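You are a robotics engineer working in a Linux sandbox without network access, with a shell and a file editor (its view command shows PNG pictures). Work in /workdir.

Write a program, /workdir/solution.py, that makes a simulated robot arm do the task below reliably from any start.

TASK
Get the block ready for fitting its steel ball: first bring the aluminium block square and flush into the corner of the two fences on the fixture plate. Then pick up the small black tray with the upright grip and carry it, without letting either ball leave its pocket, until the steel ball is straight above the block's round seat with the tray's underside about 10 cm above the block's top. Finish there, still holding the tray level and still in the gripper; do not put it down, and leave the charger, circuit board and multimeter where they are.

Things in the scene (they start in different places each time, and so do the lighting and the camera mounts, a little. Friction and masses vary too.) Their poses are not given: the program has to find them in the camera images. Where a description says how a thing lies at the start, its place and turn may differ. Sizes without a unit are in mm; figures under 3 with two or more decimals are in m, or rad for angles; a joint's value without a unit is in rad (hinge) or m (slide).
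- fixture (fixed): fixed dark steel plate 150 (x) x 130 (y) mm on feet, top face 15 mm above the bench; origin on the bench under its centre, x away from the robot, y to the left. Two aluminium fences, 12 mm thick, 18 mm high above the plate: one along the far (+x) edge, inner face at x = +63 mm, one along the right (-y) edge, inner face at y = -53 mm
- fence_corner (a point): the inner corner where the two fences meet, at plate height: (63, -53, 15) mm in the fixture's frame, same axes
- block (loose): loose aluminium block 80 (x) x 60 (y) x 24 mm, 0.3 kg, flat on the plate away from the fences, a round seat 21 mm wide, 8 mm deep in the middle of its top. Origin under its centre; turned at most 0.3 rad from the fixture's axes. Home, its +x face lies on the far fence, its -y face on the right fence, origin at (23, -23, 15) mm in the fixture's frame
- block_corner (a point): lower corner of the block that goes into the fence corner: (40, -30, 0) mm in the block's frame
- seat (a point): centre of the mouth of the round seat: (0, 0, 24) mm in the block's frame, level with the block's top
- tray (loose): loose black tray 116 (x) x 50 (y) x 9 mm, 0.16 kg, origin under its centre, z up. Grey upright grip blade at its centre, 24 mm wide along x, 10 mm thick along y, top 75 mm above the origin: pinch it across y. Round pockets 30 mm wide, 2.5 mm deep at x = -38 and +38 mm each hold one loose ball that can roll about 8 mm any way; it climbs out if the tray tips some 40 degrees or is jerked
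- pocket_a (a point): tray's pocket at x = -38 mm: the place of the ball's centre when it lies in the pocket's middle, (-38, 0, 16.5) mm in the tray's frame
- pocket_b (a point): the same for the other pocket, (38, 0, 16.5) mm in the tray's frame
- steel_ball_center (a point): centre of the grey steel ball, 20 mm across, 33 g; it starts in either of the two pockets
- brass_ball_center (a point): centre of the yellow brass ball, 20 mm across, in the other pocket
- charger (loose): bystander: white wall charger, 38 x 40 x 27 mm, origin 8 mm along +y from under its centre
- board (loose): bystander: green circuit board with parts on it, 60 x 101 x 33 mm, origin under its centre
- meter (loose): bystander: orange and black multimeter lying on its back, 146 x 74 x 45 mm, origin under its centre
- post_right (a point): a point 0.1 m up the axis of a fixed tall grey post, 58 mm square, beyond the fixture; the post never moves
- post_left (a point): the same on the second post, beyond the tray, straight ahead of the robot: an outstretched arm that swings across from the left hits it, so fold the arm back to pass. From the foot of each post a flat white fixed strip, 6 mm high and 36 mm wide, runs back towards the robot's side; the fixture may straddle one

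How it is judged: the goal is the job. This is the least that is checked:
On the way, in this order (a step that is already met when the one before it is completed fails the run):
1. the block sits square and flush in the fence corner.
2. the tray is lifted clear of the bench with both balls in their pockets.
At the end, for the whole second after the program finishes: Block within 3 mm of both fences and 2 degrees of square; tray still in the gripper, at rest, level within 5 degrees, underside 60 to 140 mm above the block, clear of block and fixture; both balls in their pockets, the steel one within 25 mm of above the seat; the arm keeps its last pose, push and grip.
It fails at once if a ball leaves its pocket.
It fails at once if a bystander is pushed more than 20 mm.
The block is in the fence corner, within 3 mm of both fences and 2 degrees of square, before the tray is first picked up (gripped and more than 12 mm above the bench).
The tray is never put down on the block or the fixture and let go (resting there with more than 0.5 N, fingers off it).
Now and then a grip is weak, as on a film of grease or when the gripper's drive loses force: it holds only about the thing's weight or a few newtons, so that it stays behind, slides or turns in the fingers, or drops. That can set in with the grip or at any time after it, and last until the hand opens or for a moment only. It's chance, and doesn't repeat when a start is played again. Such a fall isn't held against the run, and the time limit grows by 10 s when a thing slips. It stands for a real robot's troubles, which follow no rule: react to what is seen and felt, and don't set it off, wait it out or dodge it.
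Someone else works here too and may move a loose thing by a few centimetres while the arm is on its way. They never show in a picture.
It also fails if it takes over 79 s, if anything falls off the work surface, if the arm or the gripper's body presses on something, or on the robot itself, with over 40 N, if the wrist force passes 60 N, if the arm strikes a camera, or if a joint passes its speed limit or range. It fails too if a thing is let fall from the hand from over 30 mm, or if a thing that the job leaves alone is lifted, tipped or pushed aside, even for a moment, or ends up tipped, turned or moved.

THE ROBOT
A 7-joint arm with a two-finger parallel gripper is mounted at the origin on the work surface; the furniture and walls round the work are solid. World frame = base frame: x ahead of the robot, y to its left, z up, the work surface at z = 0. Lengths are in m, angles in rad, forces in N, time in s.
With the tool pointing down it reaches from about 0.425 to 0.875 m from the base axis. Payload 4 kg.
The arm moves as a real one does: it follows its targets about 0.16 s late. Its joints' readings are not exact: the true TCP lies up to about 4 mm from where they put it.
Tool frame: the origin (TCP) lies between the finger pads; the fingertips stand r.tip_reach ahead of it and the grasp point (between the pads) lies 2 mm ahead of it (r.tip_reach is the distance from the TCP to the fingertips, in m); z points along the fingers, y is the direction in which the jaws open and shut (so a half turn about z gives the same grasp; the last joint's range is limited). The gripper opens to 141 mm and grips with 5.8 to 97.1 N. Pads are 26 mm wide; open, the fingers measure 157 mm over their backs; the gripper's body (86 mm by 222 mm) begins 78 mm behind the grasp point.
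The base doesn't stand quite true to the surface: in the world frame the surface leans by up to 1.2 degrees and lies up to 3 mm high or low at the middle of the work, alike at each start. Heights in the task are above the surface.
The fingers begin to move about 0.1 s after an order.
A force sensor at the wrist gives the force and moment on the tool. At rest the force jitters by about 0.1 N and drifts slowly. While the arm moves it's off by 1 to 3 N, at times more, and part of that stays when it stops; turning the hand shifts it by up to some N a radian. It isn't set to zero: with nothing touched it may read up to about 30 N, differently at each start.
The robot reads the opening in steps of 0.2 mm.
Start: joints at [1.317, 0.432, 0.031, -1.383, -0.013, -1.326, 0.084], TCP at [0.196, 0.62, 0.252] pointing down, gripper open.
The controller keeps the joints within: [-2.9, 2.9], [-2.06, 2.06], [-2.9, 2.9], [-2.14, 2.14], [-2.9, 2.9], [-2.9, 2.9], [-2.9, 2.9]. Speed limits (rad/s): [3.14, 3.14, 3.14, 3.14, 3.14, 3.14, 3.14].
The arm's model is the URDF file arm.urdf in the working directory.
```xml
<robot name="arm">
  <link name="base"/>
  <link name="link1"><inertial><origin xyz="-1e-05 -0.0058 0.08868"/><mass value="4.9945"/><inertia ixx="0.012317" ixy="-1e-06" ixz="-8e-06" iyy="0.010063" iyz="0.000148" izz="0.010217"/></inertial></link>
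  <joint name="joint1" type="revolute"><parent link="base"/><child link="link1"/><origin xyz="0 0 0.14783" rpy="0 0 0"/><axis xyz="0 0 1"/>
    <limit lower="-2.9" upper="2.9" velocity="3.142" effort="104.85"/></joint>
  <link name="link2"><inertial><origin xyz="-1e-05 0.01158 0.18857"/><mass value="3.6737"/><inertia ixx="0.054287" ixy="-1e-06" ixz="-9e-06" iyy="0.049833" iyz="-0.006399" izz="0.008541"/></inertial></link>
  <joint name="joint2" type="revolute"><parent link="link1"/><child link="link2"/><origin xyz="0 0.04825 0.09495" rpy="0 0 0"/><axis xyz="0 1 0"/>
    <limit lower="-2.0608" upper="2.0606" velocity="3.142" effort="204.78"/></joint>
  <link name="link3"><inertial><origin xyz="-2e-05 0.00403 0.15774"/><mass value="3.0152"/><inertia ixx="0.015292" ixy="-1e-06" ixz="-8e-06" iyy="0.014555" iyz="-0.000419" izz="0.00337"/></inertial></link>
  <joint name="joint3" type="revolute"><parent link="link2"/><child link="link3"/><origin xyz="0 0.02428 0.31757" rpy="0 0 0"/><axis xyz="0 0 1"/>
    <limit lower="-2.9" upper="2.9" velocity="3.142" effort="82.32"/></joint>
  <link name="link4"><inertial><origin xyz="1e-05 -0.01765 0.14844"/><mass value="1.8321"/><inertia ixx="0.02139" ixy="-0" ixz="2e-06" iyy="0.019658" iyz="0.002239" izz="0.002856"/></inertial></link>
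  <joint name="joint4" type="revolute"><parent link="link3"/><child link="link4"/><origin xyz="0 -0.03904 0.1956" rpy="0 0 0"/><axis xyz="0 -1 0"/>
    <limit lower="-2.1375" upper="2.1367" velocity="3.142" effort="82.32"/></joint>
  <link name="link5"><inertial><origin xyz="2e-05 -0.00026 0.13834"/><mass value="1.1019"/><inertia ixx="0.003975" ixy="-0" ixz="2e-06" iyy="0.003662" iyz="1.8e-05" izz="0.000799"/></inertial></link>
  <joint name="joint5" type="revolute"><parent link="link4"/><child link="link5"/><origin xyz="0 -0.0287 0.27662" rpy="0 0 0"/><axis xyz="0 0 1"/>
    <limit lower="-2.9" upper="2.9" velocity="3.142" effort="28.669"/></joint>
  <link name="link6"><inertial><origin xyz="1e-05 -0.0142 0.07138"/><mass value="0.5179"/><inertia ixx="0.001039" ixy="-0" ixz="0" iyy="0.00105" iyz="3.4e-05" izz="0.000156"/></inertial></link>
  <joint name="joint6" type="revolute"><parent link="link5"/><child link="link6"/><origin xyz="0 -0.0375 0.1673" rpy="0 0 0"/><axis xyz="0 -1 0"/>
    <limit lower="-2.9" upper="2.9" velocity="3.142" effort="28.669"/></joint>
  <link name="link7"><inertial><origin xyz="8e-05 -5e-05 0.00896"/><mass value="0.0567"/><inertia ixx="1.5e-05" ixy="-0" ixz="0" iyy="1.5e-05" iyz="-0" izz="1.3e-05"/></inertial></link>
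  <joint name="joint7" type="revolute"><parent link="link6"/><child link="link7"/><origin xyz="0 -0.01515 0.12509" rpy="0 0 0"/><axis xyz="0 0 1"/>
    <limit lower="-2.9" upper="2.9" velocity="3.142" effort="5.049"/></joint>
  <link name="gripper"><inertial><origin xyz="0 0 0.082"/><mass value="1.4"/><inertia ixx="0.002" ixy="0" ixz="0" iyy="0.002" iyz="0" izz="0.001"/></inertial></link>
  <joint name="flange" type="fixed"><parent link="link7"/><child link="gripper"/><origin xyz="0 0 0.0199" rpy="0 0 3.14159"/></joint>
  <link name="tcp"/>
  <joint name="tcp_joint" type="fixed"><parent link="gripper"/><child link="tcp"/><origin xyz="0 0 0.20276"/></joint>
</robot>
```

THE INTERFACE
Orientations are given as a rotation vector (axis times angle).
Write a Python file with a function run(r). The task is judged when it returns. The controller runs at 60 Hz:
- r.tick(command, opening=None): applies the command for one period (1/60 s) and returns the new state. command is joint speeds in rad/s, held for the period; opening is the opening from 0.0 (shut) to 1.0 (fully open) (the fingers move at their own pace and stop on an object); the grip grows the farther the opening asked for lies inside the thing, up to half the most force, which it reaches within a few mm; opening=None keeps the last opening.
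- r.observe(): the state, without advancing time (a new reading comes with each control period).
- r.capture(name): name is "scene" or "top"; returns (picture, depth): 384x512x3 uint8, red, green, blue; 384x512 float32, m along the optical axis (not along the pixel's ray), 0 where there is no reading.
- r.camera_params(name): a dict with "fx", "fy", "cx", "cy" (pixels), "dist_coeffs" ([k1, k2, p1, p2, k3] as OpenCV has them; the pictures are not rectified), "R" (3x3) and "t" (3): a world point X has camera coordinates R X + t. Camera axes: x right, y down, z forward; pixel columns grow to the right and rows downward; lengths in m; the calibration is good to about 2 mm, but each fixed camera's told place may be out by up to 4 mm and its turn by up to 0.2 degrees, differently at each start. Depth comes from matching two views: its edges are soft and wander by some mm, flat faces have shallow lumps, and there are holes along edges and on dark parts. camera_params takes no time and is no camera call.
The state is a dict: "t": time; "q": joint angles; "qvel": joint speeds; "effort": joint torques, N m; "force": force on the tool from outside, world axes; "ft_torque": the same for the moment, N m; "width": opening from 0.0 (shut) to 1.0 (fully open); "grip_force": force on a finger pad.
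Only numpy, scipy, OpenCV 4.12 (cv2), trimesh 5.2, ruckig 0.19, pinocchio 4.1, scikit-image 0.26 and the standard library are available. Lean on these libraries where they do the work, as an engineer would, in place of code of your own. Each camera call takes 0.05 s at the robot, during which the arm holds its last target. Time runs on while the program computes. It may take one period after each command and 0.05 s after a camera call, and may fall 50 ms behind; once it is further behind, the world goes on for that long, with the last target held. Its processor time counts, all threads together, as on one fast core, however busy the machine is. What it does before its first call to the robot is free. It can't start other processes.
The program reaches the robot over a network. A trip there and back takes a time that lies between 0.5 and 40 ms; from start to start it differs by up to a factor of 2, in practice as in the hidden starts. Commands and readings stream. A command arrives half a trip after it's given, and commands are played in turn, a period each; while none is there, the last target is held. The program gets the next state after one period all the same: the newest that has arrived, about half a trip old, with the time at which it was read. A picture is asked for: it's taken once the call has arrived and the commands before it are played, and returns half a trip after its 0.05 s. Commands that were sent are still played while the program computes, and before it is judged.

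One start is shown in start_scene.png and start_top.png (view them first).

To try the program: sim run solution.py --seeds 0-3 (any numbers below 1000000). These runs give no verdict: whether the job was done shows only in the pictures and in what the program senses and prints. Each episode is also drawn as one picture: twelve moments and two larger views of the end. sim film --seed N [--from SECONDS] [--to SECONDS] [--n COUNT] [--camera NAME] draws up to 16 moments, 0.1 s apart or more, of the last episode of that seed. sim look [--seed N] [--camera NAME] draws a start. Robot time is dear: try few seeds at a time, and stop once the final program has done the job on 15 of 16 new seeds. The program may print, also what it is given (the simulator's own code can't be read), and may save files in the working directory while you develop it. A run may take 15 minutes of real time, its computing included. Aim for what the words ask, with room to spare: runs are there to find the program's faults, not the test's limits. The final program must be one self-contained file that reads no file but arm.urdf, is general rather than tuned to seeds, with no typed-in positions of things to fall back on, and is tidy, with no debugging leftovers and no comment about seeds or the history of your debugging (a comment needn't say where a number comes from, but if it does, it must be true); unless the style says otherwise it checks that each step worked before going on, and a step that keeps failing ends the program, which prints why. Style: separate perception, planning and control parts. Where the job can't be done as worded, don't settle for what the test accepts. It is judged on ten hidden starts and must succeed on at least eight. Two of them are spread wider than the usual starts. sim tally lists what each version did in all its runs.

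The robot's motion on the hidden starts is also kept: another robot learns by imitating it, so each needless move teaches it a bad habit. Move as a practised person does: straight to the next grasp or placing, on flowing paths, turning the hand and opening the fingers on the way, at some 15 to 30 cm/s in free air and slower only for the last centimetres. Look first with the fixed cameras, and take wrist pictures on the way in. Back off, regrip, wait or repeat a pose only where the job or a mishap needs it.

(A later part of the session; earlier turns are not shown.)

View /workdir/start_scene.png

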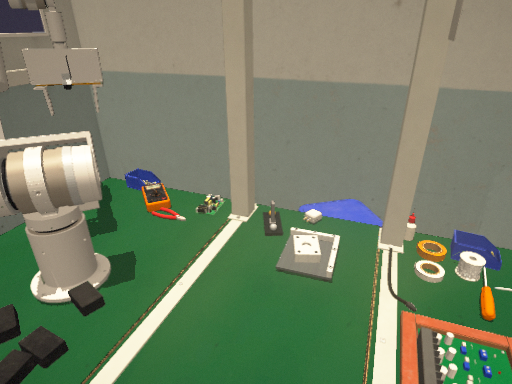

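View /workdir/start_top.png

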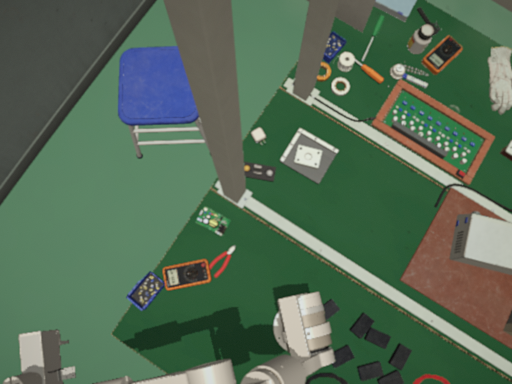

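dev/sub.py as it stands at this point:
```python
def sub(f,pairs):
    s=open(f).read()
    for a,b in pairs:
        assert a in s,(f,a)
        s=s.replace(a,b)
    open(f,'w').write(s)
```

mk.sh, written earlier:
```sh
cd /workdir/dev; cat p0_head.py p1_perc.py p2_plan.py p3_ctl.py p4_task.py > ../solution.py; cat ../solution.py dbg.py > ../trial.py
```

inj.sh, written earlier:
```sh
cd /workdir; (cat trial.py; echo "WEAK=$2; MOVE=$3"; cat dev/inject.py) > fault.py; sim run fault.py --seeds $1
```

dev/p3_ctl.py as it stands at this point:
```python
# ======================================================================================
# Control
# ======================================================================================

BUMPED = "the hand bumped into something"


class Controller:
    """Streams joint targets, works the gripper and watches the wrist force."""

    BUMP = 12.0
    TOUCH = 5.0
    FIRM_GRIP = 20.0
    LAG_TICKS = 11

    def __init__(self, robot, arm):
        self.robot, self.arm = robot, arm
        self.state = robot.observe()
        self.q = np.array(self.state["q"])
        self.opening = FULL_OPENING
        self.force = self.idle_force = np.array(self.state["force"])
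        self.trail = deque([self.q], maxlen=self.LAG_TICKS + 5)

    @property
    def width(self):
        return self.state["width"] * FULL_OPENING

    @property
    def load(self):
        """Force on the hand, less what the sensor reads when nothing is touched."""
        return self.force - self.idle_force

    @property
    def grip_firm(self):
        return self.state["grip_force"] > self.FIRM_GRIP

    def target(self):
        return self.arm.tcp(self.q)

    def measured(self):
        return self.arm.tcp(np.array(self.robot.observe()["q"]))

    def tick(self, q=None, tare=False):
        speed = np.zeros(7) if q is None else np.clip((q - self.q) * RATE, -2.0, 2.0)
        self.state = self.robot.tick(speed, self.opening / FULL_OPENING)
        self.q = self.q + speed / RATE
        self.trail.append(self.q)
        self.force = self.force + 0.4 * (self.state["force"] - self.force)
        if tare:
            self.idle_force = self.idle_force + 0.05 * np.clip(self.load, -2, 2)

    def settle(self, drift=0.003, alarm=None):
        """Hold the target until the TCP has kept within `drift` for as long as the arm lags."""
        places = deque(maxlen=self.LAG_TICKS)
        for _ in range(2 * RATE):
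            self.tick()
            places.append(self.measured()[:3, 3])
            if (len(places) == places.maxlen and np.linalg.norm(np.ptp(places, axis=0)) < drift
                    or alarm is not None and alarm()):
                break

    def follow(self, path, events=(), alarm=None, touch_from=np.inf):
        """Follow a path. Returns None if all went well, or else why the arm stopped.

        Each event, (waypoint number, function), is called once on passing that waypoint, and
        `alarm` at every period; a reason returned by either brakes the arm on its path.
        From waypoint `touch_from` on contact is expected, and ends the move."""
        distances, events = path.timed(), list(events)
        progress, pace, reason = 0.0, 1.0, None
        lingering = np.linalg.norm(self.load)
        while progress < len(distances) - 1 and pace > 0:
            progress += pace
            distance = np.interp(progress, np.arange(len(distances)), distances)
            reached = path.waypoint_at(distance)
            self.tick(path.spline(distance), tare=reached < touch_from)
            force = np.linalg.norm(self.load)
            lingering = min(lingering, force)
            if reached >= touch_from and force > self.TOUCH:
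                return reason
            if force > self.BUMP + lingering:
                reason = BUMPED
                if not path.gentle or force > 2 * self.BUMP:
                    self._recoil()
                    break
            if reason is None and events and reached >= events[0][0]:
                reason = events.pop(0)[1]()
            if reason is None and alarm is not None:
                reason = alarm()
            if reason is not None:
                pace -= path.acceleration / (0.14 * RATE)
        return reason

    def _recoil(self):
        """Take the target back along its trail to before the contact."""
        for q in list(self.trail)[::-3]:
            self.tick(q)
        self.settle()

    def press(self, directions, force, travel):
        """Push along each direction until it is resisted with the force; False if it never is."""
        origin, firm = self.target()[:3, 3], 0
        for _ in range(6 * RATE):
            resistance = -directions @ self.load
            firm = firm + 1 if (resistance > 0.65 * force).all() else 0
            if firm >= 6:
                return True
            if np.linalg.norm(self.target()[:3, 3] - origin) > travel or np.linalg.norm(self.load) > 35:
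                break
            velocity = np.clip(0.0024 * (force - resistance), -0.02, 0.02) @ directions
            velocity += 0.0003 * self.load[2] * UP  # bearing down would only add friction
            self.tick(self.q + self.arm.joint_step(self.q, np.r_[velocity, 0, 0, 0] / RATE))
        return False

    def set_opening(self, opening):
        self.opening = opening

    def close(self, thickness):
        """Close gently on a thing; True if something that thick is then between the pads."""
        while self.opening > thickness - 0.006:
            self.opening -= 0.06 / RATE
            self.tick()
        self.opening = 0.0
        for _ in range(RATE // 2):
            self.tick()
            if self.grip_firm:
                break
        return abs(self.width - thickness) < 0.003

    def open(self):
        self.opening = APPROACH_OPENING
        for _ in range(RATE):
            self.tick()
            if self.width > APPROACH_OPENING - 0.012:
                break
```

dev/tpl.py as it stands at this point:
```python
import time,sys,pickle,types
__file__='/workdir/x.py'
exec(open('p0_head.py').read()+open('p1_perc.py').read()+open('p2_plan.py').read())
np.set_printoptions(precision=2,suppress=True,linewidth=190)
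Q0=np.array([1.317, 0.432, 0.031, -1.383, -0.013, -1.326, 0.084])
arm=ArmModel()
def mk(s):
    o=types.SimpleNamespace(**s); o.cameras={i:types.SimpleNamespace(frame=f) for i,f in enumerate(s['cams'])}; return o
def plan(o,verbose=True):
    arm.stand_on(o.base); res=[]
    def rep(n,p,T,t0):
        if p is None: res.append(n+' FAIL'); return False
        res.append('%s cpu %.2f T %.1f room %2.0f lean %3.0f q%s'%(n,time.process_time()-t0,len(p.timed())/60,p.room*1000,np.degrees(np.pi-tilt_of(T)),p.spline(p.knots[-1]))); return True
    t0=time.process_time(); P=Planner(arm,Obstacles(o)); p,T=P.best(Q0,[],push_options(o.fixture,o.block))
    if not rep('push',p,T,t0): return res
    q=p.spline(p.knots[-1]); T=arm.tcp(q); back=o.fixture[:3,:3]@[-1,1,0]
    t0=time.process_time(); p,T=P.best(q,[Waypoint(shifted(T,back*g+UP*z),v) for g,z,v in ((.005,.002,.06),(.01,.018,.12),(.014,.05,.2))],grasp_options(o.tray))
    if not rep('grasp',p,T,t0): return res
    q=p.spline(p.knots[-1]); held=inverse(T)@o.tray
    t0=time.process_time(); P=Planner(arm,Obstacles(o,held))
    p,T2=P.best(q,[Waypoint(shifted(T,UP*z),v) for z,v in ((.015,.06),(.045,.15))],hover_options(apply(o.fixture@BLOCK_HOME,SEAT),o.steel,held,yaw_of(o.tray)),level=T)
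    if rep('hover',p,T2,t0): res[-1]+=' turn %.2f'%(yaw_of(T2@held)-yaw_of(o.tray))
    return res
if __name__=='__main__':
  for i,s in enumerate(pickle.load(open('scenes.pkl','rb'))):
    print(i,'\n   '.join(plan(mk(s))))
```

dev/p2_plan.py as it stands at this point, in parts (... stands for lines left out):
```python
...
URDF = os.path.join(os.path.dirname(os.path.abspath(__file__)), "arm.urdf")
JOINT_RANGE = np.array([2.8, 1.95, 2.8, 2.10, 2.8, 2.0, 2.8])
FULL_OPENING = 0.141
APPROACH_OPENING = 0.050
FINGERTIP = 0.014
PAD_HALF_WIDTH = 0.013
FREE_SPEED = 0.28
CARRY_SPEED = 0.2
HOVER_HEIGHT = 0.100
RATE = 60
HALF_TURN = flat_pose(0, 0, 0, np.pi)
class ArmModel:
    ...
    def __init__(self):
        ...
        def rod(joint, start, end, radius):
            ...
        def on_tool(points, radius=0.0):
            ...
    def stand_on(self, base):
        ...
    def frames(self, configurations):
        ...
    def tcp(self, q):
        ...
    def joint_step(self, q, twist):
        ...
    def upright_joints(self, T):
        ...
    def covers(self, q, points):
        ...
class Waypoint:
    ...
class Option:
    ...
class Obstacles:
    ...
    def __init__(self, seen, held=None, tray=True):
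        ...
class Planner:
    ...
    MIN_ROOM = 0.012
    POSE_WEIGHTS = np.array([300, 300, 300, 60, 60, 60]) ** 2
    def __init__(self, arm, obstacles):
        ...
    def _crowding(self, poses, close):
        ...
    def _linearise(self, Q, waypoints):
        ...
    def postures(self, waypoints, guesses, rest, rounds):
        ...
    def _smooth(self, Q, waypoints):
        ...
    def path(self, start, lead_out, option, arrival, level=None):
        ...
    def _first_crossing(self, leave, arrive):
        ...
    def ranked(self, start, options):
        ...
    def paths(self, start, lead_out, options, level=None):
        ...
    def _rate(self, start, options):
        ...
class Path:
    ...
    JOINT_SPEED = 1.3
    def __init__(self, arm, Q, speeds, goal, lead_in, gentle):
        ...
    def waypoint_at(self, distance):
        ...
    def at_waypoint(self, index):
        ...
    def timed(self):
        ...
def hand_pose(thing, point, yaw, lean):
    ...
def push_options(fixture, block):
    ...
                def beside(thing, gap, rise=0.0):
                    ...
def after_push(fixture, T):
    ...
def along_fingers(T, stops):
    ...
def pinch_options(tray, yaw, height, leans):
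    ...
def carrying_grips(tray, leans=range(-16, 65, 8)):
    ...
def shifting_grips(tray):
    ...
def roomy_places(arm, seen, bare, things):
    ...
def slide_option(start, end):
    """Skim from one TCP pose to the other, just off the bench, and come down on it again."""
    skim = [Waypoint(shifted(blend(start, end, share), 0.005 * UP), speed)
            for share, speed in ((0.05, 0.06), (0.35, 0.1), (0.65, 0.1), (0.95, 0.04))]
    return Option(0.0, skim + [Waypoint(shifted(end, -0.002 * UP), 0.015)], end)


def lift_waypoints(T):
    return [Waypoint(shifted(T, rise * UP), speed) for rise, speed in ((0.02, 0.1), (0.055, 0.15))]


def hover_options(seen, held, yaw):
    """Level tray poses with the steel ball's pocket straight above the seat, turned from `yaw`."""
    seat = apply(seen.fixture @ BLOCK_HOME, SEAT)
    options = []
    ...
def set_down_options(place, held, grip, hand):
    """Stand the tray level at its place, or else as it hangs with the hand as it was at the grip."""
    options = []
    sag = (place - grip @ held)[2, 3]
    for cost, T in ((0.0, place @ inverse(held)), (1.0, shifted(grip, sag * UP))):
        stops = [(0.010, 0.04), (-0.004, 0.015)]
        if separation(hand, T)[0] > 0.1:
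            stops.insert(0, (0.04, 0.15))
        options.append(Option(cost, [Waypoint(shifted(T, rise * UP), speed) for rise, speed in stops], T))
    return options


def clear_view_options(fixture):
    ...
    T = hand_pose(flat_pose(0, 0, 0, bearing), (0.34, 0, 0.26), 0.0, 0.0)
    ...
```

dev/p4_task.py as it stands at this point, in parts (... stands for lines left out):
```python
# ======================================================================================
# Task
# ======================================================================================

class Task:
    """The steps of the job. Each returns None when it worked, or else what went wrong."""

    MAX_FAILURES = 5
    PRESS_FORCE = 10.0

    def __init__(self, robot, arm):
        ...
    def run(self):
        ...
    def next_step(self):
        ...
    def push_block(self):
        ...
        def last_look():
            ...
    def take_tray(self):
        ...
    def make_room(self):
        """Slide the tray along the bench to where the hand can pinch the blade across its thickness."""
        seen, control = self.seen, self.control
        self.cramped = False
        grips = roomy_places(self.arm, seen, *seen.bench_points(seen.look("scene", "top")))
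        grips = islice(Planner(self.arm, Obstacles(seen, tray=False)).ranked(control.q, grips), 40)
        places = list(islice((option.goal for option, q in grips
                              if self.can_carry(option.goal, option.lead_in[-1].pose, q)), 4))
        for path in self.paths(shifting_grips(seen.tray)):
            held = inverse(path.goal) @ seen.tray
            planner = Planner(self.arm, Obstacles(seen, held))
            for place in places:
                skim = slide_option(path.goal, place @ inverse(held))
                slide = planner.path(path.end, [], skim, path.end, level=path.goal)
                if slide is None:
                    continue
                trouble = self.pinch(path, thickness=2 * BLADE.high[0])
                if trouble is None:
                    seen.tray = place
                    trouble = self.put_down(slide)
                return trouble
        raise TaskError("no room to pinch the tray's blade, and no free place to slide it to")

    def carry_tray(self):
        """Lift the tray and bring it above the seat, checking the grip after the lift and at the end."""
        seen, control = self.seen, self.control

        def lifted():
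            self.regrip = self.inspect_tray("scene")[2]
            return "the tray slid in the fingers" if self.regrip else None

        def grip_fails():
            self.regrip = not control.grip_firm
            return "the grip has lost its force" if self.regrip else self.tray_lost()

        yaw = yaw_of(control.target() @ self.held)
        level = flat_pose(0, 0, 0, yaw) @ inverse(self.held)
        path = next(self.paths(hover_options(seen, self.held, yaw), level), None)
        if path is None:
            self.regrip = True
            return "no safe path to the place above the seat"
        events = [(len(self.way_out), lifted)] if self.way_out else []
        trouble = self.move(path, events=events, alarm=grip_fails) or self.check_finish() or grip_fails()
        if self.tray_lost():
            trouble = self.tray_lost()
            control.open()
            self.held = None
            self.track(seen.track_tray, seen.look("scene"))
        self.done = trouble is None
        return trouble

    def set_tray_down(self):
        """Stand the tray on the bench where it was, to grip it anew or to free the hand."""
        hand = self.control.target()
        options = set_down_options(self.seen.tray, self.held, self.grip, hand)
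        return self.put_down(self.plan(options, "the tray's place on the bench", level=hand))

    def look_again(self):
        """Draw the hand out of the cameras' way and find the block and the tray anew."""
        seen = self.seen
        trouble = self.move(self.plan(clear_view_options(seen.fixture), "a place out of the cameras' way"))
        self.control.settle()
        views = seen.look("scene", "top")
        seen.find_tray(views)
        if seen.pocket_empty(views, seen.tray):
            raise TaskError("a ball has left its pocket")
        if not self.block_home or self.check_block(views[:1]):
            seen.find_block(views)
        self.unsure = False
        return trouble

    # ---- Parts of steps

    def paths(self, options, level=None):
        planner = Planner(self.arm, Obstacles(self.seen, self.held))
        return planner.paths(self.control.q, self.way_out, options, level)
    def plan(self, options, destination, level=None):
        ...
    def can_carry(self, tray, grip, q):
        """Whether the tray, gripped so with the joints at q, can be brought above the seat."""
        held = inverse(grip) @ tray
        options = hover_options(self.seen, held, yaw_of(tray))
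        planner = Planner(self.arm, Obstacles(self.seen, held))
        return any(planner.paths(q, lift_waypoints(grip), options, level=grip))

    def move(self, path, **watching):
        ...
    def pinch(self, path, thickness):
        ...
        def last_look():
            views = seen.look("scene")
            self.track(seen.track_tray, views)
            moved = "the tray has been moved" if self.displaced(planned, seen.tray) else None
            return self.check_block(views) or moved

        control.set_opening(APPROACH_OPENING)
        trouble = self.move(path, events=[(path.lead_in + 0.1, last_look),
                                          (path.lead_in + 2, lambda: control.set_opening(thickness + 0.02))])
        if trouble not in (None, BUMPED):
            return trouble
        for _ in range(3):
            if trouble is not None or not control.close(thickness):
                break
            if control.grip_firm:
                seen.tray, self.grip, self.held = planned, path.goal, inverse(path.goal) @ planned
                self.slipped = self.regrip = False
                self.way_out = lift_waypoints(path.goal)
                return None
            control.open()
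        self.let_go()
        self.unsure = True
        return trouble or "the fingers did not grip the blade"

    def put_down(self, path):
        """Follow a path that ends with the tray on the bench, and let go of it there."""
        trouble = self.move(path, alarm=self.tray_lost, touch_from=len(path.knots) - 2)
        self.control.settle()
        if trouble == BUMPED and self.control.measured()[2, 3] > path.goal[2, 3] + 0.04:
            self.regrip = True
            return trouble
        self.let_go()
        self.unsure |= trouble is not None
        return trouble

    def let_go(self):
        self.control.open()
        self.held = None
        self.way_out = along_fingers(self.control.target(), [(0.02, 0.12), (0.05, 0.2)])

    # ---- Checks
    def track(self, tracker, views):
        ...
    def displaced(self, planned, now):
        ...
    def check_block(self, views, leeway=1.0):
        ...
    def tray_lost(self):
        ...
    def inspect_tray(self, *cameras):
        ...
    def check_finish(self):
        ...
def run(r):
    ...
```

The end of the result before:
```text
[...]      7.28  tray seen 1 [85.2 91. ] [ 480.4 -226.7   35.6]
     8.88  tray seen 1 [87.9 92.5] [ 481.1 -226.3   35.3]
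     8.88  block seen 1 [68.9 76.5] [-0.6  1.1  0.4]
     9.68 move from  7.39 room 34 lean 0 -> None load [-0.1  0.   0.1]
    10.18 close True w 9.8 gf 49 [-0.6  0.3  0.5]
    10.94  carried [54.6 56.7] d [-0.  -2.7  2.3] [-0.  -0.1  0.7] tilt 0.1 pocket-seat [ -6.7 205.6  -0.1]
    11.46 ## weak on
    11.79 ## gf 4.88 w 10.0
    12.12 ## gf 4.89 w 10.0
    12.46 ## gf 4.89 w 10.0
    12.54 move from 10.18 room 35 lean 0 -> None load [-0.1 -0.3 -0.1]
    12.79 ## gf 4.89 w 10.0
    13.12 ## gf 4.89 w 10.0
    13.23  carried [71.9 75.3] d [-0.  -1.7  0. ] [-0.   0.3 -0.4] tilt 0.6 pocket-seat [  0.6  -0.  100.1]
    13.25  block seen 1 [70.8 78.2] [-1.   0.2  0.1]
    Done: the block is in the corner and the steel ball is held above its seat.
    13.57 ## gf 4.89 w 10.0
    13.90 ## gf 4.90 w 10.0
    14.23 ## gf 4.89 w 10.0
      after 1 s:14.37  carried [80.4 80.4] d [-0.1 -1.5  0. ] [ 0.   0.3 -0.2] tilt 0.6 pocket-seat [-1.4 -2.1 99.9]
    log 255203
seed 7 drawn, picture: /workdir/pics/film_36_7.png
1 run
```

```bash
cd /workdir/dev; f() { grep -v -E "## gf|peaks|printed|drawn|survey|run$" | cut -c1-170 | tail -n +8; }; sh inj.sh 2 "(0,99,10.02,True)" None | f; echo; sh inj.sh 4 "(0,0.55,10.02,True)" None | f; echo; sh inj.sh 7 "(1.2,99,10.02,True)" None | f; echo; sh inj.sh 9 "(1.2,99,9.95,False)" None | f
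```

```text
     9.18 move from  7.08 room 19 lean 0 -> None load [ 0.1 -0.3 -0.5]
     9.64 ## weak on
     9.66 close True w 9.8 gf 48 [ 0.  -0.3  0.4]
    10.41  carried [-79.3  66.7] d [ -0.    0.7 -37.7] [ 0.   0.1 -0.4] tilt 0.3 pocket-seat [-108.8  124.2  -38.3]
    10.53 ## out
    10.74 move from  9.66 room 19 lean 0 -> the tray slid in the fingers load [0.3 0.1 0.6]
    11.22  tray seen 1 [56.3 66.5] [ 468.4 -179.1   15.7]
    carry_tray: the tray slipped out of the fingers
    11.96  tray seen 1 [65.4 66.2] [ 468.6 -179.3   15.9]
    11.96  block seen 1 [65.2 71.6] [-1.3  0.9  0.1]
    12.76 move from 11.31 room 27 lean 8 -> None load [0.1 0.1 0.1]
    13.24 close True w 9.8 gf 49 [-0.2 -0.2  0.1]
    14.00  carried [65.4 65.4] d [0.  0.4 1.3] [-0.  -0.1  0.8] tilt 0.1 pocket-seat [-110.8  126.1    0.1]
    15.38 move from 13.24 room 26 lean 8 -> None load [0.4 0.2 0.1]
    15.82  carried [66.6 66.6] d [-0.   0.9 -0.1] [-0.   0.6  1. ] tilt 0.9 pocket-seat [ -2.2  -0.7 101.1]
    15.84  block seen 1 [61.1 75.3] [-1.5  1.1  0.4]
    Done: the block is in the corner and the steel ball is held above its seat.
      after 1 s:16.94  carried [67.4 67.5] d [-0.   1.  -0.1] [-0.   0.6  0.9] tilt 0.9 pocket-seat [ -2.1  -0.6 100.9]
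    log 233114

    10.46 move from  7.72 room 26 lean 40 -> None load [-0.   0.  -0.3]
    10.93 ## weak on
    10.94 close True w 9.8 gf 48 [-0.1  0.6  2.2]
    11.49 ## weak over
    11.84 move from 10.99 room 24 lean 40 -> the grip has lost its force load [-0.  -0.3 -0.1]
    carry_tray: the grip has lost its force
    13.31 move from 11.84 room 26 lean 40 -> the hand bumped into something load [ 1.1 -0.9 18.9]
    set_tray_down: the hand bumped into something
    15.89 move from 13.84 room 26 lean 0 -> None load [-0.1 -0.   0.2]
    16.25  block seen 1 [63.  76.5] [-0.7  2.1  0.9]
    17.93  tray seen 1 [77.9 91.8] [ 538.5 -109.    48.5]
    17.93  block seen 1 [69.1 80.9] [-0.8  1.8  0.8]
    18.71 move from 16.35 room 26 lean 40 -> None load [-0.2  0.4 -0.1]
    19.19 close True w 9.8 gf 49 [0.1 0.7 1.2]
    19.79 move from 19.19 room 24 lean 40 -> the grip has lost its force load [-0.4  0.  -1.1]
    carry_tray: the grip has lost its force
    20.73 move from 19.79 room 26 lean 40 -> None load [-1.7 -1.1  6.8]
    22.12  tray seen 1 [73.7 87. ] [ 538.2 -109.2   49.4]
    22.12  block seen 1 [68.6 80.1] [-0.8  1.9  0.9]
    22.93 move from 21.32 room 26 lean 40 -> None load [ 0.3 -0.3 -0.4]
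    23.42 close True w 9.8 gf 49 [-0.4  0.2  1.6]
    24.17  carried [73.9 73.9] d [-0.   0.5  0.9] [-0.  -0.2  0.3] tilt 0.1 pocket-seat [113.8 341.6  -1.2]
    26.48 move from 23.42 room 24 lean 40 -> None load [-0.3  0.2  0.1]
    27.56  carried [79.7 88. ] d [-0.2  0.5  0.3] [0.  0.  0.4] tilt 0.3 pocket-seat [-2.6  1.1 99.9]
    27.57  block seen 1 [56.6 82.3] [-0.8  1.5  0.6]
    Done: the block is in the corner and the steel ball is held above its seat.
      after 1 s:28.68  carried [82.4 87.2] d [-0.2  0.5  0.4] [ 0.  -0.1  0.4] tilt 0.2 pocket-seat [-2.7  0.9 99.9]
    log 260036

     9.71 move from  7.42 room 34 lean 0 -> None load [-0.1 -0.1  0. ]
    10.21 close True w 9.8 gf 49 [-0.5  0.3  0.4]
    10.97  carried [61.  64.4] d [-0.  -2.7  2.4] [-0.  -0.1  0.7] tilt 0.2 pocket-seat [ -6.7 205.6  -0. ]
    11.38 ## weak on
    11.87 ## out
    12.23 move from 10.21 room 35 lean 0 -> the grip has lost its force load [-0.3 -1.1  0.5]
    12.71  tray lost 1 [-100.    -1.4] [ 480.3 -226.8   35.6]
    12.76  tray lost 2 [-100.   -71.5] [ 480.3 -226.8   35.6]
    carry_tray: the tray slipped out of the fingers
    14.43 move from 12.76 room 35 lean 0 -> None load [-0.1  0.1 -0.1]
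    Stopped: the tray is not seen standing on the bench
    log 255203

    10.03 move from  7.75 room 33 lean 0 -> None load [ 0.2  0.2 -0.7]
    10.52 close True w 9.8 gf 49 [-0.3  0.1 -0.4]
    11.28  carried [73.4 76.2] d [ 0.  -1.3  2. ] [-0.  -0.1  0.4] tilt 0.2 pocket-seat [-36.6 142.4   0.8]
    11.71 ## weak on
    12.22 move from 10.52 room 35 lean 0 -> the grip has lost its force load [ 0.3 -0.5 -0.2]
    carry_tray: the grip has lost its force
    14.24 move from 12.22 room 21 lean 0 -> None load [-0.5  0.6  5.2]
    14.43 ## weak over
    15.66  tray seen 1 [70.3 78.3] [ 480.5 -259.3   24.5]
    15.66  block seen 1 [63.8 68.2] [-0.6  1.1  0.2]
    16.48 move from 14.84 room 35 lean 0 -> None load [ 0.1  0.3 -0.3]
    16.96 close True w 9.8 gf 49 [-0.1 -0.6 -0.3]
    17.72  carried [63.7 74.3] d [ 0.  -1.3  1. ] [-0.   0.   0.5] tilt 0.2 pocket-seat [-37.  142.6  -0.3]
    19.05 move from 16.96 room 35 lean 0 -> None load [ 0.  -0.3 -0. ]
    19.52  carried [59.9 64.4] d [ 0.  -1.1  0.6] [ 0.  -0.1  0.4] tilt 0.2 pocket-seat [ -1.   -1.6 101.1]
    19.54  block seen 1 [66.7 70.2] [-0.7  0.6  0.2]
    Done: the block is in the corner and the steel ball is held above its seat.
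      after 1 s:20.65  carried [62.9 75. ] d [ 0.1 -1.1  0.3] [0.  0.1 0.4] tilt 0.4 pocket-seat [ -1.2  -1.9 101. ]
    log 119679
```

```bash
cd /workdir/dev; python lg.py 260036 19.1 21.2 3 | cut -c1-175; python lg.py 255203 11.2 12.3 3 | cut -c1-175
```

View /workdir/dev/a.png

```text
19.14 cmd [230.2 222.4  56.7] meas [228.9 222.8  56.5] F [0. 0. 0.] M [0. 0. 0.] o 4.0 w 12.4 gf 0.3
19.19 cmd [230.2 222.4  56.7] meas [228.9 222.8  56.5] F [-1.   2.7  2.3] M [31.5 -1.8 23.3] o 0.0 w 9.8 gf 48.6
19.24 cmd [230.2 222.4  56.8] meas [229.  222.8  56.5] F [-0.7  0.1  0.9] M [22.2 -4.7 10.1] o 0.0 w 9.8 gf 48.5
19.29 cmd [230.2 222.4  57.3] meas [229.  222.8  56.5] F [-1.1  0.3  1.1] M [18.9 -2.1 10.3] o 0.0 w 9.8 gf 48.5
19.34 cmd [230.2 222.4  58.4] meas [229.  222.8  56.5] F [-1.1  0.4  1.2] M [17.7 -1.4 10. ] o 0.0 w 9.8 gf 48.5
19.39 cmd [230.2 222.3  60.4] meas [229.  222.8  56.5] F [-1.1  0.7  1.7] M [ 22.  -11.3  10.2] o 0.0 w 10.0 gf 36.6
19.44 cmd [230.1 222.2  63.5] meas [229.  222.8  56.5] F [-1.3  0.3  1.6] M [22.2 -8.5  6.4] o 0.0 w 10.0 gf 20.6
19.49 cmd [230.1 222.2  67.2] meas [228.6 223.   56.6] F [-0.3 -0.3 -2.2] M [-9.  21.3  1.6] o 0.0 w 10.0 gf 19.2
19.54 cmd [230.1 222.2  70.8] meas [227.9 223.7  58. ] F [-0.9  0.9 -2.3] M [-1.1 29.3  9.7] o 0.0 w 10.0 gf 19.1
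19.59 cmd [230.1 222.3  74.1] meas [227.4 224.3  60.6] F [-1.1  0.5 -2.5] M [-6.5 38.5 10.4] o 0.0 w 9.8 gf 48.6
19.64 cmd [230.2 222.4  76.7] meas [227.2 225.   63.9] F [-0.8  0.8 -2.5] M [-2.  39.8 13.9] o 0.0 w 9.8 gf 48.6
19.69 cmd [230.3 222.5  78.7] meas [227.4 225.1  67.5] F [-1.3  0.2 -2. ] M [-2.5 34.9 10.8] o 0.0 w 9.8 gf 48.5
19.74 cmd [230.4 222.6  80. ] meas [227.8 224.7  71. ] F [-1.8  0.3 -2.5] M [-5.2 32.8 10.4] o 0.0 w 9.8 gf 48.5
19.79 cmd [230.5 222.7  80.5] meas [228.3 224.4  74.1] F [-1.5  0.8 -1.9] M [-3.7 31.6 10.3] o 0.0 w 9.8 gf 48.5
19.84 cmd [230.5 222.7  80.3] meas [228.7 224.2  76.4] F [-1.1  0.2 -1.5] M [-4.  30.8 10.2] o 0.0 w 9.8 gf 48.5
19.89 cmd [230.4 222.6  79.9] meas [228.9 224.   77.9] F [-0.8  0.5 -1.3] M [-3.  30.2  9.3] o 0.0 w 9.8 gf 48.6
19.94 cmd [230.4 222.6  78.8] meas [229.  223.9  78.7] F [-0.7  0.9 -1.7] M [-3.  31.1 11.6] o 0.0 w 9.8 gf 48.6
19.99 cmd [230.4 222.6  77.2] meas [229.1 223.8  78.9] F [-0.8  0.6 -1.8] M [-5.6 32.9  9.1] o 0.0 w 9.8 gf 48.6
20.04 cmd [230.4 222.5  75.3] meas [229.  223.9  78.8] F [-1.   0.9 -2.5] M [-3.  40.  12.7] o 0.0 w 9.8 gf 48.6
20.09 cmd [230.3 222.5  73.4] meas [229.1 223.8  78.9] F [-0.9  0.2 -2.1] M [-9.  34.8  6.6] o 0.0 w 9.8 gf 48.6
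20.14 cmd [230.3 222.5  71.4] meas [229.3 223.8  78.6] F [-0.7  1.6 -1.2] M [ 1.6 31.9 15.2] o 0.0 w 9.8 gf 48.5
20.19 cmd [230.2 222.4  69.5] meas [229.8 223.3  77.3] F [-0.7  0.7 -1.5] M [-3.  32.9 10. ] o 0.0 w 9.8 gf 48.5
20.24 cmd [230.2 222.4  67.5] meas [230.1 222.7  75.6] F [-0.7  0.8 -1.7] M [-4.6 33.6  9.7] o 0.0 w 9.8 gf 48.6
20.29 cmd [230.2 222.4  65.7] meas [230.3 222.1  73.7] F [-0.7 -0.1 -1.5] M [-6.4 32.8  8.1] o 0.0 w 9.8 gf 48.5
20.34 cmd [230.2 222.4  63.9] meas [230.3 221.8  71.5] F [-1.1  0.1 -1.3] M [-6.8 33.   7.3] o 0.0 w 9.8 gf 48.5
20.39 cmd [230.2 222.4  62.3] meas [230.1 222.   69.2] F [-0.3  0.3 -2.1] M [-5.5 34.4  9.6] o 0.0 w 9.8 gf 48.5
20.44 cmd [230.2 222.4  60.8] meas [229.8 222.2  66.9] F [-0.1  0.4 -2.2] M [-4.6 34.9  8.9] o 0.0 w 9.8 gf 48.5
20.49 cmd [230.2 222.4  59.4] meas [229.6 222.4  64.8] F [-1.2  0.5 -1.8] M [-3.8 35.8  9.3] o 0.0 w 9.8 gf 48.5
20.54 cmd [230.2 222.4  58.1] meas [229.4 222.6  62.9] F [-1.1  0.1 -2.2] M [-5.1 36.6 10.5] o 0.0 w 9.8 gf 48.6
20.59 cmd [230.2 222.4  57. ] meas [229.3 222.7  61.2] F [-1.  -0.1 -2. ] M [-5.3 35.5 10.4] o 0.0 w 9.8 gf 48.5
20.64 cmd [230.2 222.4  55.9] meas [229.1 222.7  59.6] F [-1.1  0.6 -1.9] M [-6.1 35.7  9.9] o 0.0 w 9.8 gf 48.5
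20.69 cmd [230.2 222.4  54.9] meas [229.3 222.8  58.5] F [-1.8  0.3  3.9] M [35.7  1.4 11.9] o 0.0 w 9.8 gf 48.6
20.74 cmd [230.2 222.4  54.4] meas [229.5 222.7  58.4] F [-4.3  0.4 10.3] M [ 88.  -24.4  34.6] o 0.0 w 9.8 gf 48.6
20.79 cmd [230.2 222.4  54.4] meas [229.5 222.6  58.4] F [-2.4  0.7 11.2] M [ 78.2 -56.3  21.6] o 0.0 w 9.8 gf 48.6
20.84 cmd [230.2 222.4  54.4] meas [229.5 222.4  58.3] F [-1.9  1.6 13.8] M [107.5 -82.3  28.1] o 0.0 w 9.8 gf 48.6
20.89 cmd [230.2 222.4  54.4] meas [229.6 222.4  58.3] F [-4.2  1.7 16.8] M [128.7 -79.7  43.3] o 0.0 w 9.8 gf 48.6
20.94 cmd [230.2 222.4  54.4] meas [229.6 222.4  58.3] F [-4.8  2.2 17.8] M [143.  -84.6  52.5] o 50.0 w 9.8 gf 48.6
20.99 cmd [230.2 222.4  54.4] meas [229.5 222.4  58.3] F [-5.2  2.4 18.4] M [149.5 -82.3  56.4] o 50.0 w 9.8 gf 48.6
21.04 cmd [230.2 222.4  54.4] meas [229.3 221.3  56.9] F [-2.7  3.4  3.3] M [ 61.9 -17.8  41.7] o 50.0 w 11.5 gf 0.9
21.09 cmd [230.2 222.4  54.4] meas [229.1 221.2  55.3] F [-1.5  0.9  0.4] M [12.4  6.3 11.2] o 50.0 w 16.5 gf 0.0
21.14 cmd [230.2 222.4  54.4] meas [229.8 222.4  55. ] F [-1.4  0.8  0.4] M [ 8.8  9.2 12.9] o 50.0 w 23.0 gf 0.0
21.19 cmd [230.2 222.4  54.4] meas [230.2 223.2  54.9] F [0.2 2.1 1. ] M [23.2 -8.9 15.8] o 50.0 w 29.9 gf 0.0
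11.22 cmd [ 48.1 130.5 135.5] meas [ 53.2 153.3 119.4] F [0. 0. 0.] M [0. 0. 0.] o 0.0 w 9.8 gf 48.6
11.27 cmd [ 45.3 121.9 140.1] meas [ 51.5 146.8 124.7] F [ 0.9 -0.3  1.2] M [-2.2 -0.7 -0.6] o 0.0 w 9.8 gf 48.5
11.32 cmd [ 42.4 113.3 144.4] meas [ 49.3 139.2 130.3] F [ 1.5 -1.5 -0.1] M [-4.9  1.3 -0.5] o 0.0 w 9.8 gf 48.5
11.37 cmd [ 39.6 104.9 148.3] meas [ 46.7 130.9 136.3] F [ 1.3 -0.  -0.6] M [-9.3  2.9 -0.9] o 0.0 w 9.8 gf 48.5
11.42 cmd [ 36.7  96.4 151.9] meas [ 44.1 122.3 142. ] F [ 1.1 -1.5  0.6] M [-11.5   4.2  -0.8] o 0.0 w 9.8 gf 48.0
11.47 cmd [ 33.7  87.9 155.3] meas [ 41.3 113.8 146.7] F [ 1.7 -1.1  0.3] M [-10.4   2.4  -0.9] o 0.0 w 9.8 gf 48.0
11.52 cmd [ 30.7  79.3 158.5] meas [ 38.4 105.5 150.9] F [ 0.8 -1.  -0. ] M [-10.8   3.5  -1.2] o 0.0 w 9.8 gf 48.0
11.57 cmd [ 27.5  70.6 161.6] meas [ 35.4  97.1 154.7] F [ 0.4 -1.5 -0.6] M [-10.7   4.8   0.2] o 0.0 w 10.0 gf 48.0
11.62 cmd [ 24.3  61.9 164.6] meas [ 32.4  88.7 158.3] F [ 1.5 -1.5  1.4] M [-7.3  3.1 -0.8] o 0.0 w 10.0 gf 48.0
11.67 cmd [ 20.9  53.  167.4] meas [ 29.3  80.  161.8] F [ 0.8 -0.8  1.2] M [-9.   3.2 -0.4] o 0.0 w 10.0 gf 48.0
11.72 cmd [ 17.6  44.1 170.2] meas [ 26.2  71.3 165.1] F [ 0.3 -1.3  2. ] M [-9.5  4.  -0.7] o 0.0 w 10.0 gf 48.0
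11.77 cmd [ 14.1  35.2 172.8] meas [ 22.9  62.5 168.3] F [ 0.6 -2.   1.3] M [-8.4  2.5  0.1] o 0.0 w 10.0 gf 48.0
11.82 cmd [ 10.7  26.6 175.3] meas [ 19.6  53.6 171.4] F [ 0.8 -1.6  1.6] M [-9.5  3.3 -0.4] o 0.0 w 10.0 gf 48.0
11.87 cmd [  7.5  18.4 177.6] meas [ 16.2  44.8 174.2] F [ 0.3 -0.6  2.1] M [-10.3   5.1  -0.6] o 0.0 w 10.0 gf 48.0
11.92 cmd [  4.6  11.1 179.7] meas [ 12.7  36.1 176.9] F [ 1.6 -1.4  3. ] M [-10.7   3.8  -0.4] o 0.0 w 10.0 gf 0.0
11.97 cmd [  2.3   5.3 181.3] meas [  9.3  27.6 179.4] F [ 2.5 -1.2  2.4] M [-12.1   3.5  -1.6] o 0.0 w 10.0 gf 0.0
12.02 cmd [  0.5   0.8 182.5] meas [  6.1  19.5 181.7] F [ 1.  -1.   2.2] M [-12.5   4.3  -0.3] o 0.0 w 8.9 gf 0.0
12.07 cmd [ -0.9  -2.5 183.3] meas [  3.1  11.9 183.7] F [ 1.1 -1.5  2.1] M [-13.5   5.2  -0.2] o 0.0 w 4.3 gf 0.0
12.12 cmd [ -1.9  -4.9 184. ] meas [  0.4   4.8 185. ] F [ 2.4 -2.5  2.7] M [-28.   -3.7  -0.6] o 0.0 w 1.5 gf 0.0
12.17 cmd [ -2.5  -6.4 184.4] meas [ -3.   -0.2 185.7] F [ 1.3 -1.3  2.3] M [-13.7   4.2  -0.7] o 0.0 w 0.4 gf 0.0
12.22 cmd [ -2.8  -7.2 184.6] meas [ -6.4  -4.1 186. ] F [-0.  -3.   2.7] M [-25.7  28.   -1. ] o 0.0 w 0.4 gf 0.0
12.27 cmd [ -2.9  -7.2 184.6] meas [ -6.9  -6.  186.1] F [ 1.3 -1.7  2.3] M [-14.5   6.9  -1.9] o 50.0 w 0.4 gf 0.0
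```

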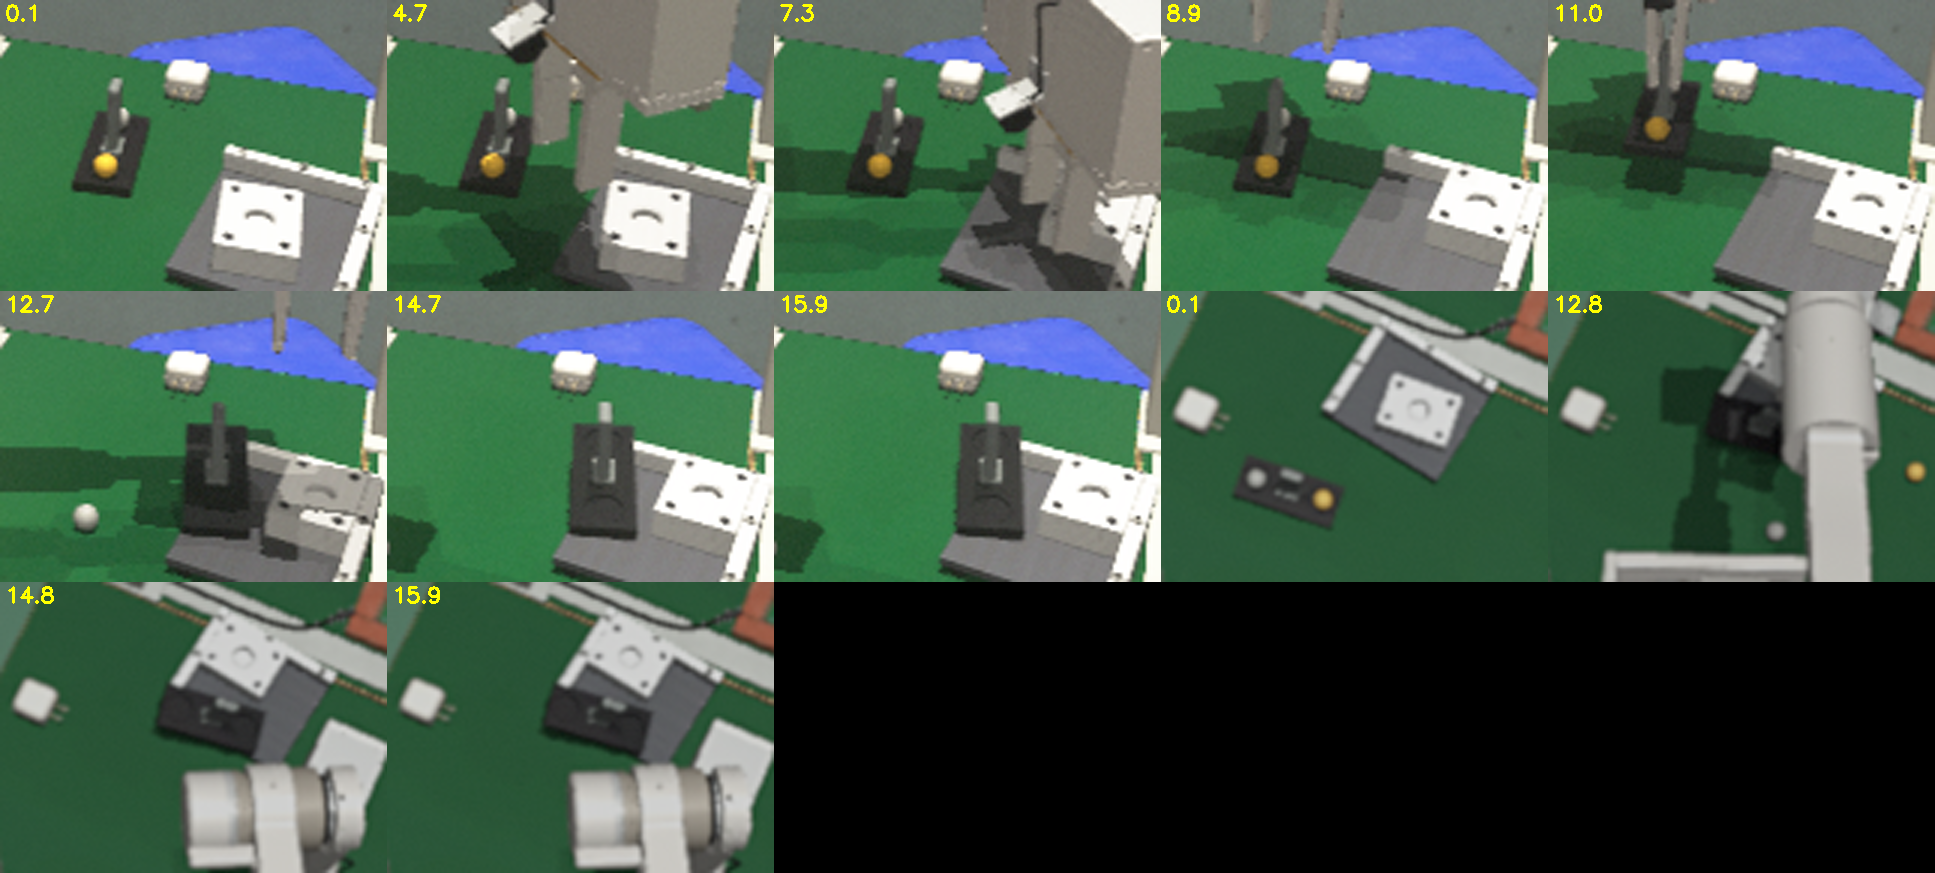

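```bash
cd /workdir/dev; python - <<'E'
from sub import sub
sub('p3_ctl.py',[("FIRM_GRIP = 20.0","FIRM_GRIP = 35.0")])
sub('p2_plan.py',[
('''def lift_waypoints(T):
    return [Waypoint(shifted(T, rise * UP), speed) for rise, speed in ((0.02, 0.1), (0.055, 0.15))]
''','''def lift_waypoints(T, held):
    """What is left of the straight lift that takes the tray above its neighbours."""
    now = (T @ held)[2, 3]
    return [Waypoint(shifted(T, (height - now) * UP), speed)
            for height, speed in ((0.02, 0.1), (0.055, 0.15)) if height > now + 0.008]
'''),
("stops = [(0.010, 0.04), (-0.004, 0.015)]","stops = [(0.008, 0.03), (-0.004, 0.012)]"),
])
s=open('p4_task.py').read()
a=s.index("    def carry_tray"); b=s.index("    def look_again")
s=s[:a]+'''    def carry_tray(self):
        """Lift the tray and bring it above the seat, checking the grip after the lift and at the end."""
        seen, control = self.seen, self.control

        def grip_holds():
            self.regrip = self.inspect_tray("scene")[2] or not control.grip_firm
            return "the tray slid in the fingers" if self.regrip else None

        def grip_fails():
            return self.tray_lost() or (None if control.grip_firm else WEAKENED)

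        yaw = yaw_of(control.target() @ self.held)
        level = flat_pose(0, 0, 0, yaw) @ inverse(self.held)
        self.way_out = lift_waypoints(control.target(), self.held)
        events = [(len(self.way_out), grip_holds)] if self.way_out else []
        path = next(self.paths(hover_options(seen, self.held, yaw), level), None)
        if path is None:
            self.regrip, self.way_out = True, []
            return "no safe path to the place above the seat"
        trouble = self.move(path, events=events, alarm=grip_fails) or self.check_finish() or grip_fails()
        if trouble == WEAKENED:
            grip_holds()
        if self.tray_lost():
            trouble = self.tray_lost()
            control.open()
            self.held = None
            self.track(seen.track_tray, seen.look("scene"))
        self.done = trouble is None
        return trouble

    def set_tray_down(self):
        """Stand the tray on the bench where it was, and grip it anew unless the block needs the hand."""
        seen, place = self.seen, self.seen.tray
        self.inspect_tray("scene")
        options = set_down_options(place, self.held, self.grip, self.control.target())
        path = next((path for option in options for path in self.paths([option], level=option.goal)), None)
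        if path is None:
            raise TaskError("no safe path to the tray's place on the bench")
        trouble = self.put_down(path, touch_from=len(path.knots) - 2.5)
        if trouble is None and self.block_home:
            self.track(seen.track_tray, seen.look("scene"))
            if not self.displaced(place, seen.tray):
                self.way_out, seen.tray = [], place
                again = Option(0.0, [Waypoint(self.grip, 0.06)], self.grip)
                return self.pinch(self.plan([again], "the blade"), thickness=2 * BLADE.high[1])
        return trouble

'''+s[b:]
a=s.index("    def put_down"); b=s.index("    def let_go")
s=s[:a]+'''    def put_down(self, path, touch_from):
        """Follow a path that ends with the tray on the bench, and let go of it there."""
        trouble = self.move(path, alarm=self.tray_lost, touch_from=touch_from)
        self.control.settle()
        if trouble == BUMPED and separation(self.control.measured(), path.goal)[0] > 0.025:
            self.regrip = True
            return trouble
        dropped = self.tray_lost()
        self.let_go()
        self.unsure |= dropped is not None
        return dropped

'''+s[b:]
open('p4_task.py','w').write(s)
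sub('p4_task.py',[
("trouble = self.put_down(slide)","trouble = self.put_down(slide, touch_from=len(slide.knots) - 2)"),
("                self.way_out = lift_waypoints(path.goal)\n",""),
("lift_waypoints(grip), options","lift_waypoints(grip, held), options"),
("class Task:",'WEAKENED = "the grip has lost its force"\n\n\nclass Task:'),
])
E
sh mk.sh;  f() { grep -v -E "## gf|peaks|printed|drawn|survey|run$" | cut -c1-170 | tail -n +8; }; sh inj.sh 4 "(0,0.55,10.02,True)" None | f; echo; sh inj.sh 9 "(1.2,0.2,9.95,False)" None | f; echo; sh inj.sh 9 "(1.5,0.25,10.012,True)" None | f
```

```text
    10.47 move from  7.73 room 26 lean 40 -> None load [-0.  -0.  -0.2]
    10.94 ## weak on
    10.96 close True w 9.8 gf 48 [-0.1  0.4  2.2]
    11.51 ## weak over
    11.86 move from 11.01 room 24 lean 40 -> the grip has lost its force load [-0.1 -0.4 -0.1]
    11.91  carried [-59.1  80.3] d [ -3.8   0.4 -22.7] [0.  0.2 0.3] tilt 0.3 pocket-seat [110.7 337.9 -13.9]
    carry_tray: the grip has lost its force
    11.96  carried [64.4 73.1] d [-0.   0.   0.3] [ 0.  -0.2  0.1] tilt 0.2 pocket-seat [110.5 337.3 -11.1]
    13.32 move from 11.96 room 23 lean 40 -> None load [-1.9 -0.2  6.5]
    13.92  tray seen 1 [75.1 83.3] [ 538.6 -106.8   48.9]
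    14.52 move from 13.92 room 23 lean 40 -> None load [-0.1 -0.3  0.5]
    15.33 close True w 9.8 gf 49 [0.3 0.2 1.9]
    16.14  carried [77.1 80.1] d [0.  0.6 1.3] [-0.   0.8  0.1] tilt 0.9 pocket-seat [112.8 341.5  -1.6]
    18.46 move from 15.39 room 24 lean 40 -> None load [-0.4  0.   0.3]
    19.50  carried [83.  85.1] d [0.4 1.1 1.7] [0.  0.4 0.1] tilt 0.6 pocket-seat [ -2.5   1.9 101.3]
    19.52  block seen 1 [55.8 76.9] [-0.8  1.6  0.6]
    Done: the block is in the corner and the steel ball is held above its seat.
      after 1 s:20.62  carried [87.1 87.4] d [0.4 1.1 1.8] [0.  0.3 0.1] tilt 0.5 pocket-seat [ -2.6   1.8 101.2]
    log 260036

    10.06 move from  7.78 room 33 lean 0 -> None load [-0.2  0.2 -0.5]
    10.54 close True w 9.8 gf 49 [-0.3  0.1 -0.2]
    11.30  carried [68.4 75.4] d [ 0.  -1.3  2. ] [-0.  -0.   0.5] tilt 0.2 pocket-seat [-36.6 142.3   0.8]
    11.73 ## weak on
    11.93 ## weak over
    12.25 move from 10.54 room 35 lean 0 -> the grip has lost its force load [ 0.5 -0.7 -0.3]
    12.30  carried [66.9 80.1] d [ 0.1 -1.   0.8] [-0.  -0.1  0.3] tilt 0.4 pocket-seat [-9.8 29.9 89.2]
    carry_tray: the grip has lost its force
    13.17 move from 12.30 room 35 lean 0 -> None load [-0.  -0.9  0. ]
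    13.49  carried [63.1 76.5] d [ 0.1 -1.1  0.3] [0.  0.1 0.4] tilt 0.4 pocket-seat [ -0.9  -2.2 100.8]
    13.51  block seen 1 [57.9 65.7] [-0.6  0.7  0.3]
    Done: the block is in the corner and the steel ball is held above its seat.
      after 1 s:14.62  carried [64.  75.2] d [ 0.1 -1.1  0.2] [0.  0.1 0.4] tilt 0.4 pocket-seat [ -1.2  -2.  101. ]
    log 119679

    10.03 move from  7.74 room 33 lean 0 -> None load [ 0.1  0.3 -0.9]
    10.51 close True w 9.8 gf 49 [-0.4  0.2 -0.3]
    11.27  carried [74.6 75.2] d [ 0.  -1.3  2. ] [-0.   0.   0.4] tilt 0.2 pocket-seat [-36.6 142.4   0.8]
    12.00 ## weak on
    12.25 ## weak over
    12.60 move from 10.51 room 35 lean 0 -> the grip has lost its force load [ 0.2 -0.2 -0.3]
    12.65  carried [-89.6  74. ] d [  0.1  -1.1 -20.5] [0.  0.4 0.1] tilt 0.7 pocket-seat [-2.4  0.5 79.6]
    carry_tray: the grip has lost its force
    12.71  carried [63.6 72.4] d [ 0.   0.  -0.3] [0.  0.2 0.1] tilt 0.9 pocket-seat [-2.2 -0.2 79.6]
    14.91 move from 12.71 room 21 lean 0 -> None load [-1.   0.6  6. ]
    15.49  tray seen 1 [71.1 79. ] [ 480.2 -258.9   24.1]
    16.04 move from 15.49 room 35 lean 0 -> None load [-0.2 -0.2 -0.1]
    16.86 close True w 9.8 gf 49 [-0.4 -0.1  0.3]
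    17.62  carried [67.2 71.9] d [ 0.  -1.3  1.1] [-0.  -0.1  0.5] tilt 0.2 pocket-seat [-36.5 142.6  -0.3]
    18.95 move from 16.86 room 35 lean 0 -> None load [0.  0.4 0. ]
    19.43  carried [59.6 62.4] d [ 0.1 -1.1  0.6] [ 0.  -0.2  0.4] tilt 0.1 pocket-seat [ -1.   -1.6 101. ]
    19.44  block seen 1 [63.1 73.1] [-0.7  0.7  0.3]
    Done: the block is in the corner and the steel ball is held above its seat.
      after 1 s:20.54  carried [65.8 72. ] d [ 0.  -1.1  0.6] [ 0.  -0.1  0.3] tilt 0.2 pocket-seat [ -1.3  -2.  101.1]
    log 119679
```

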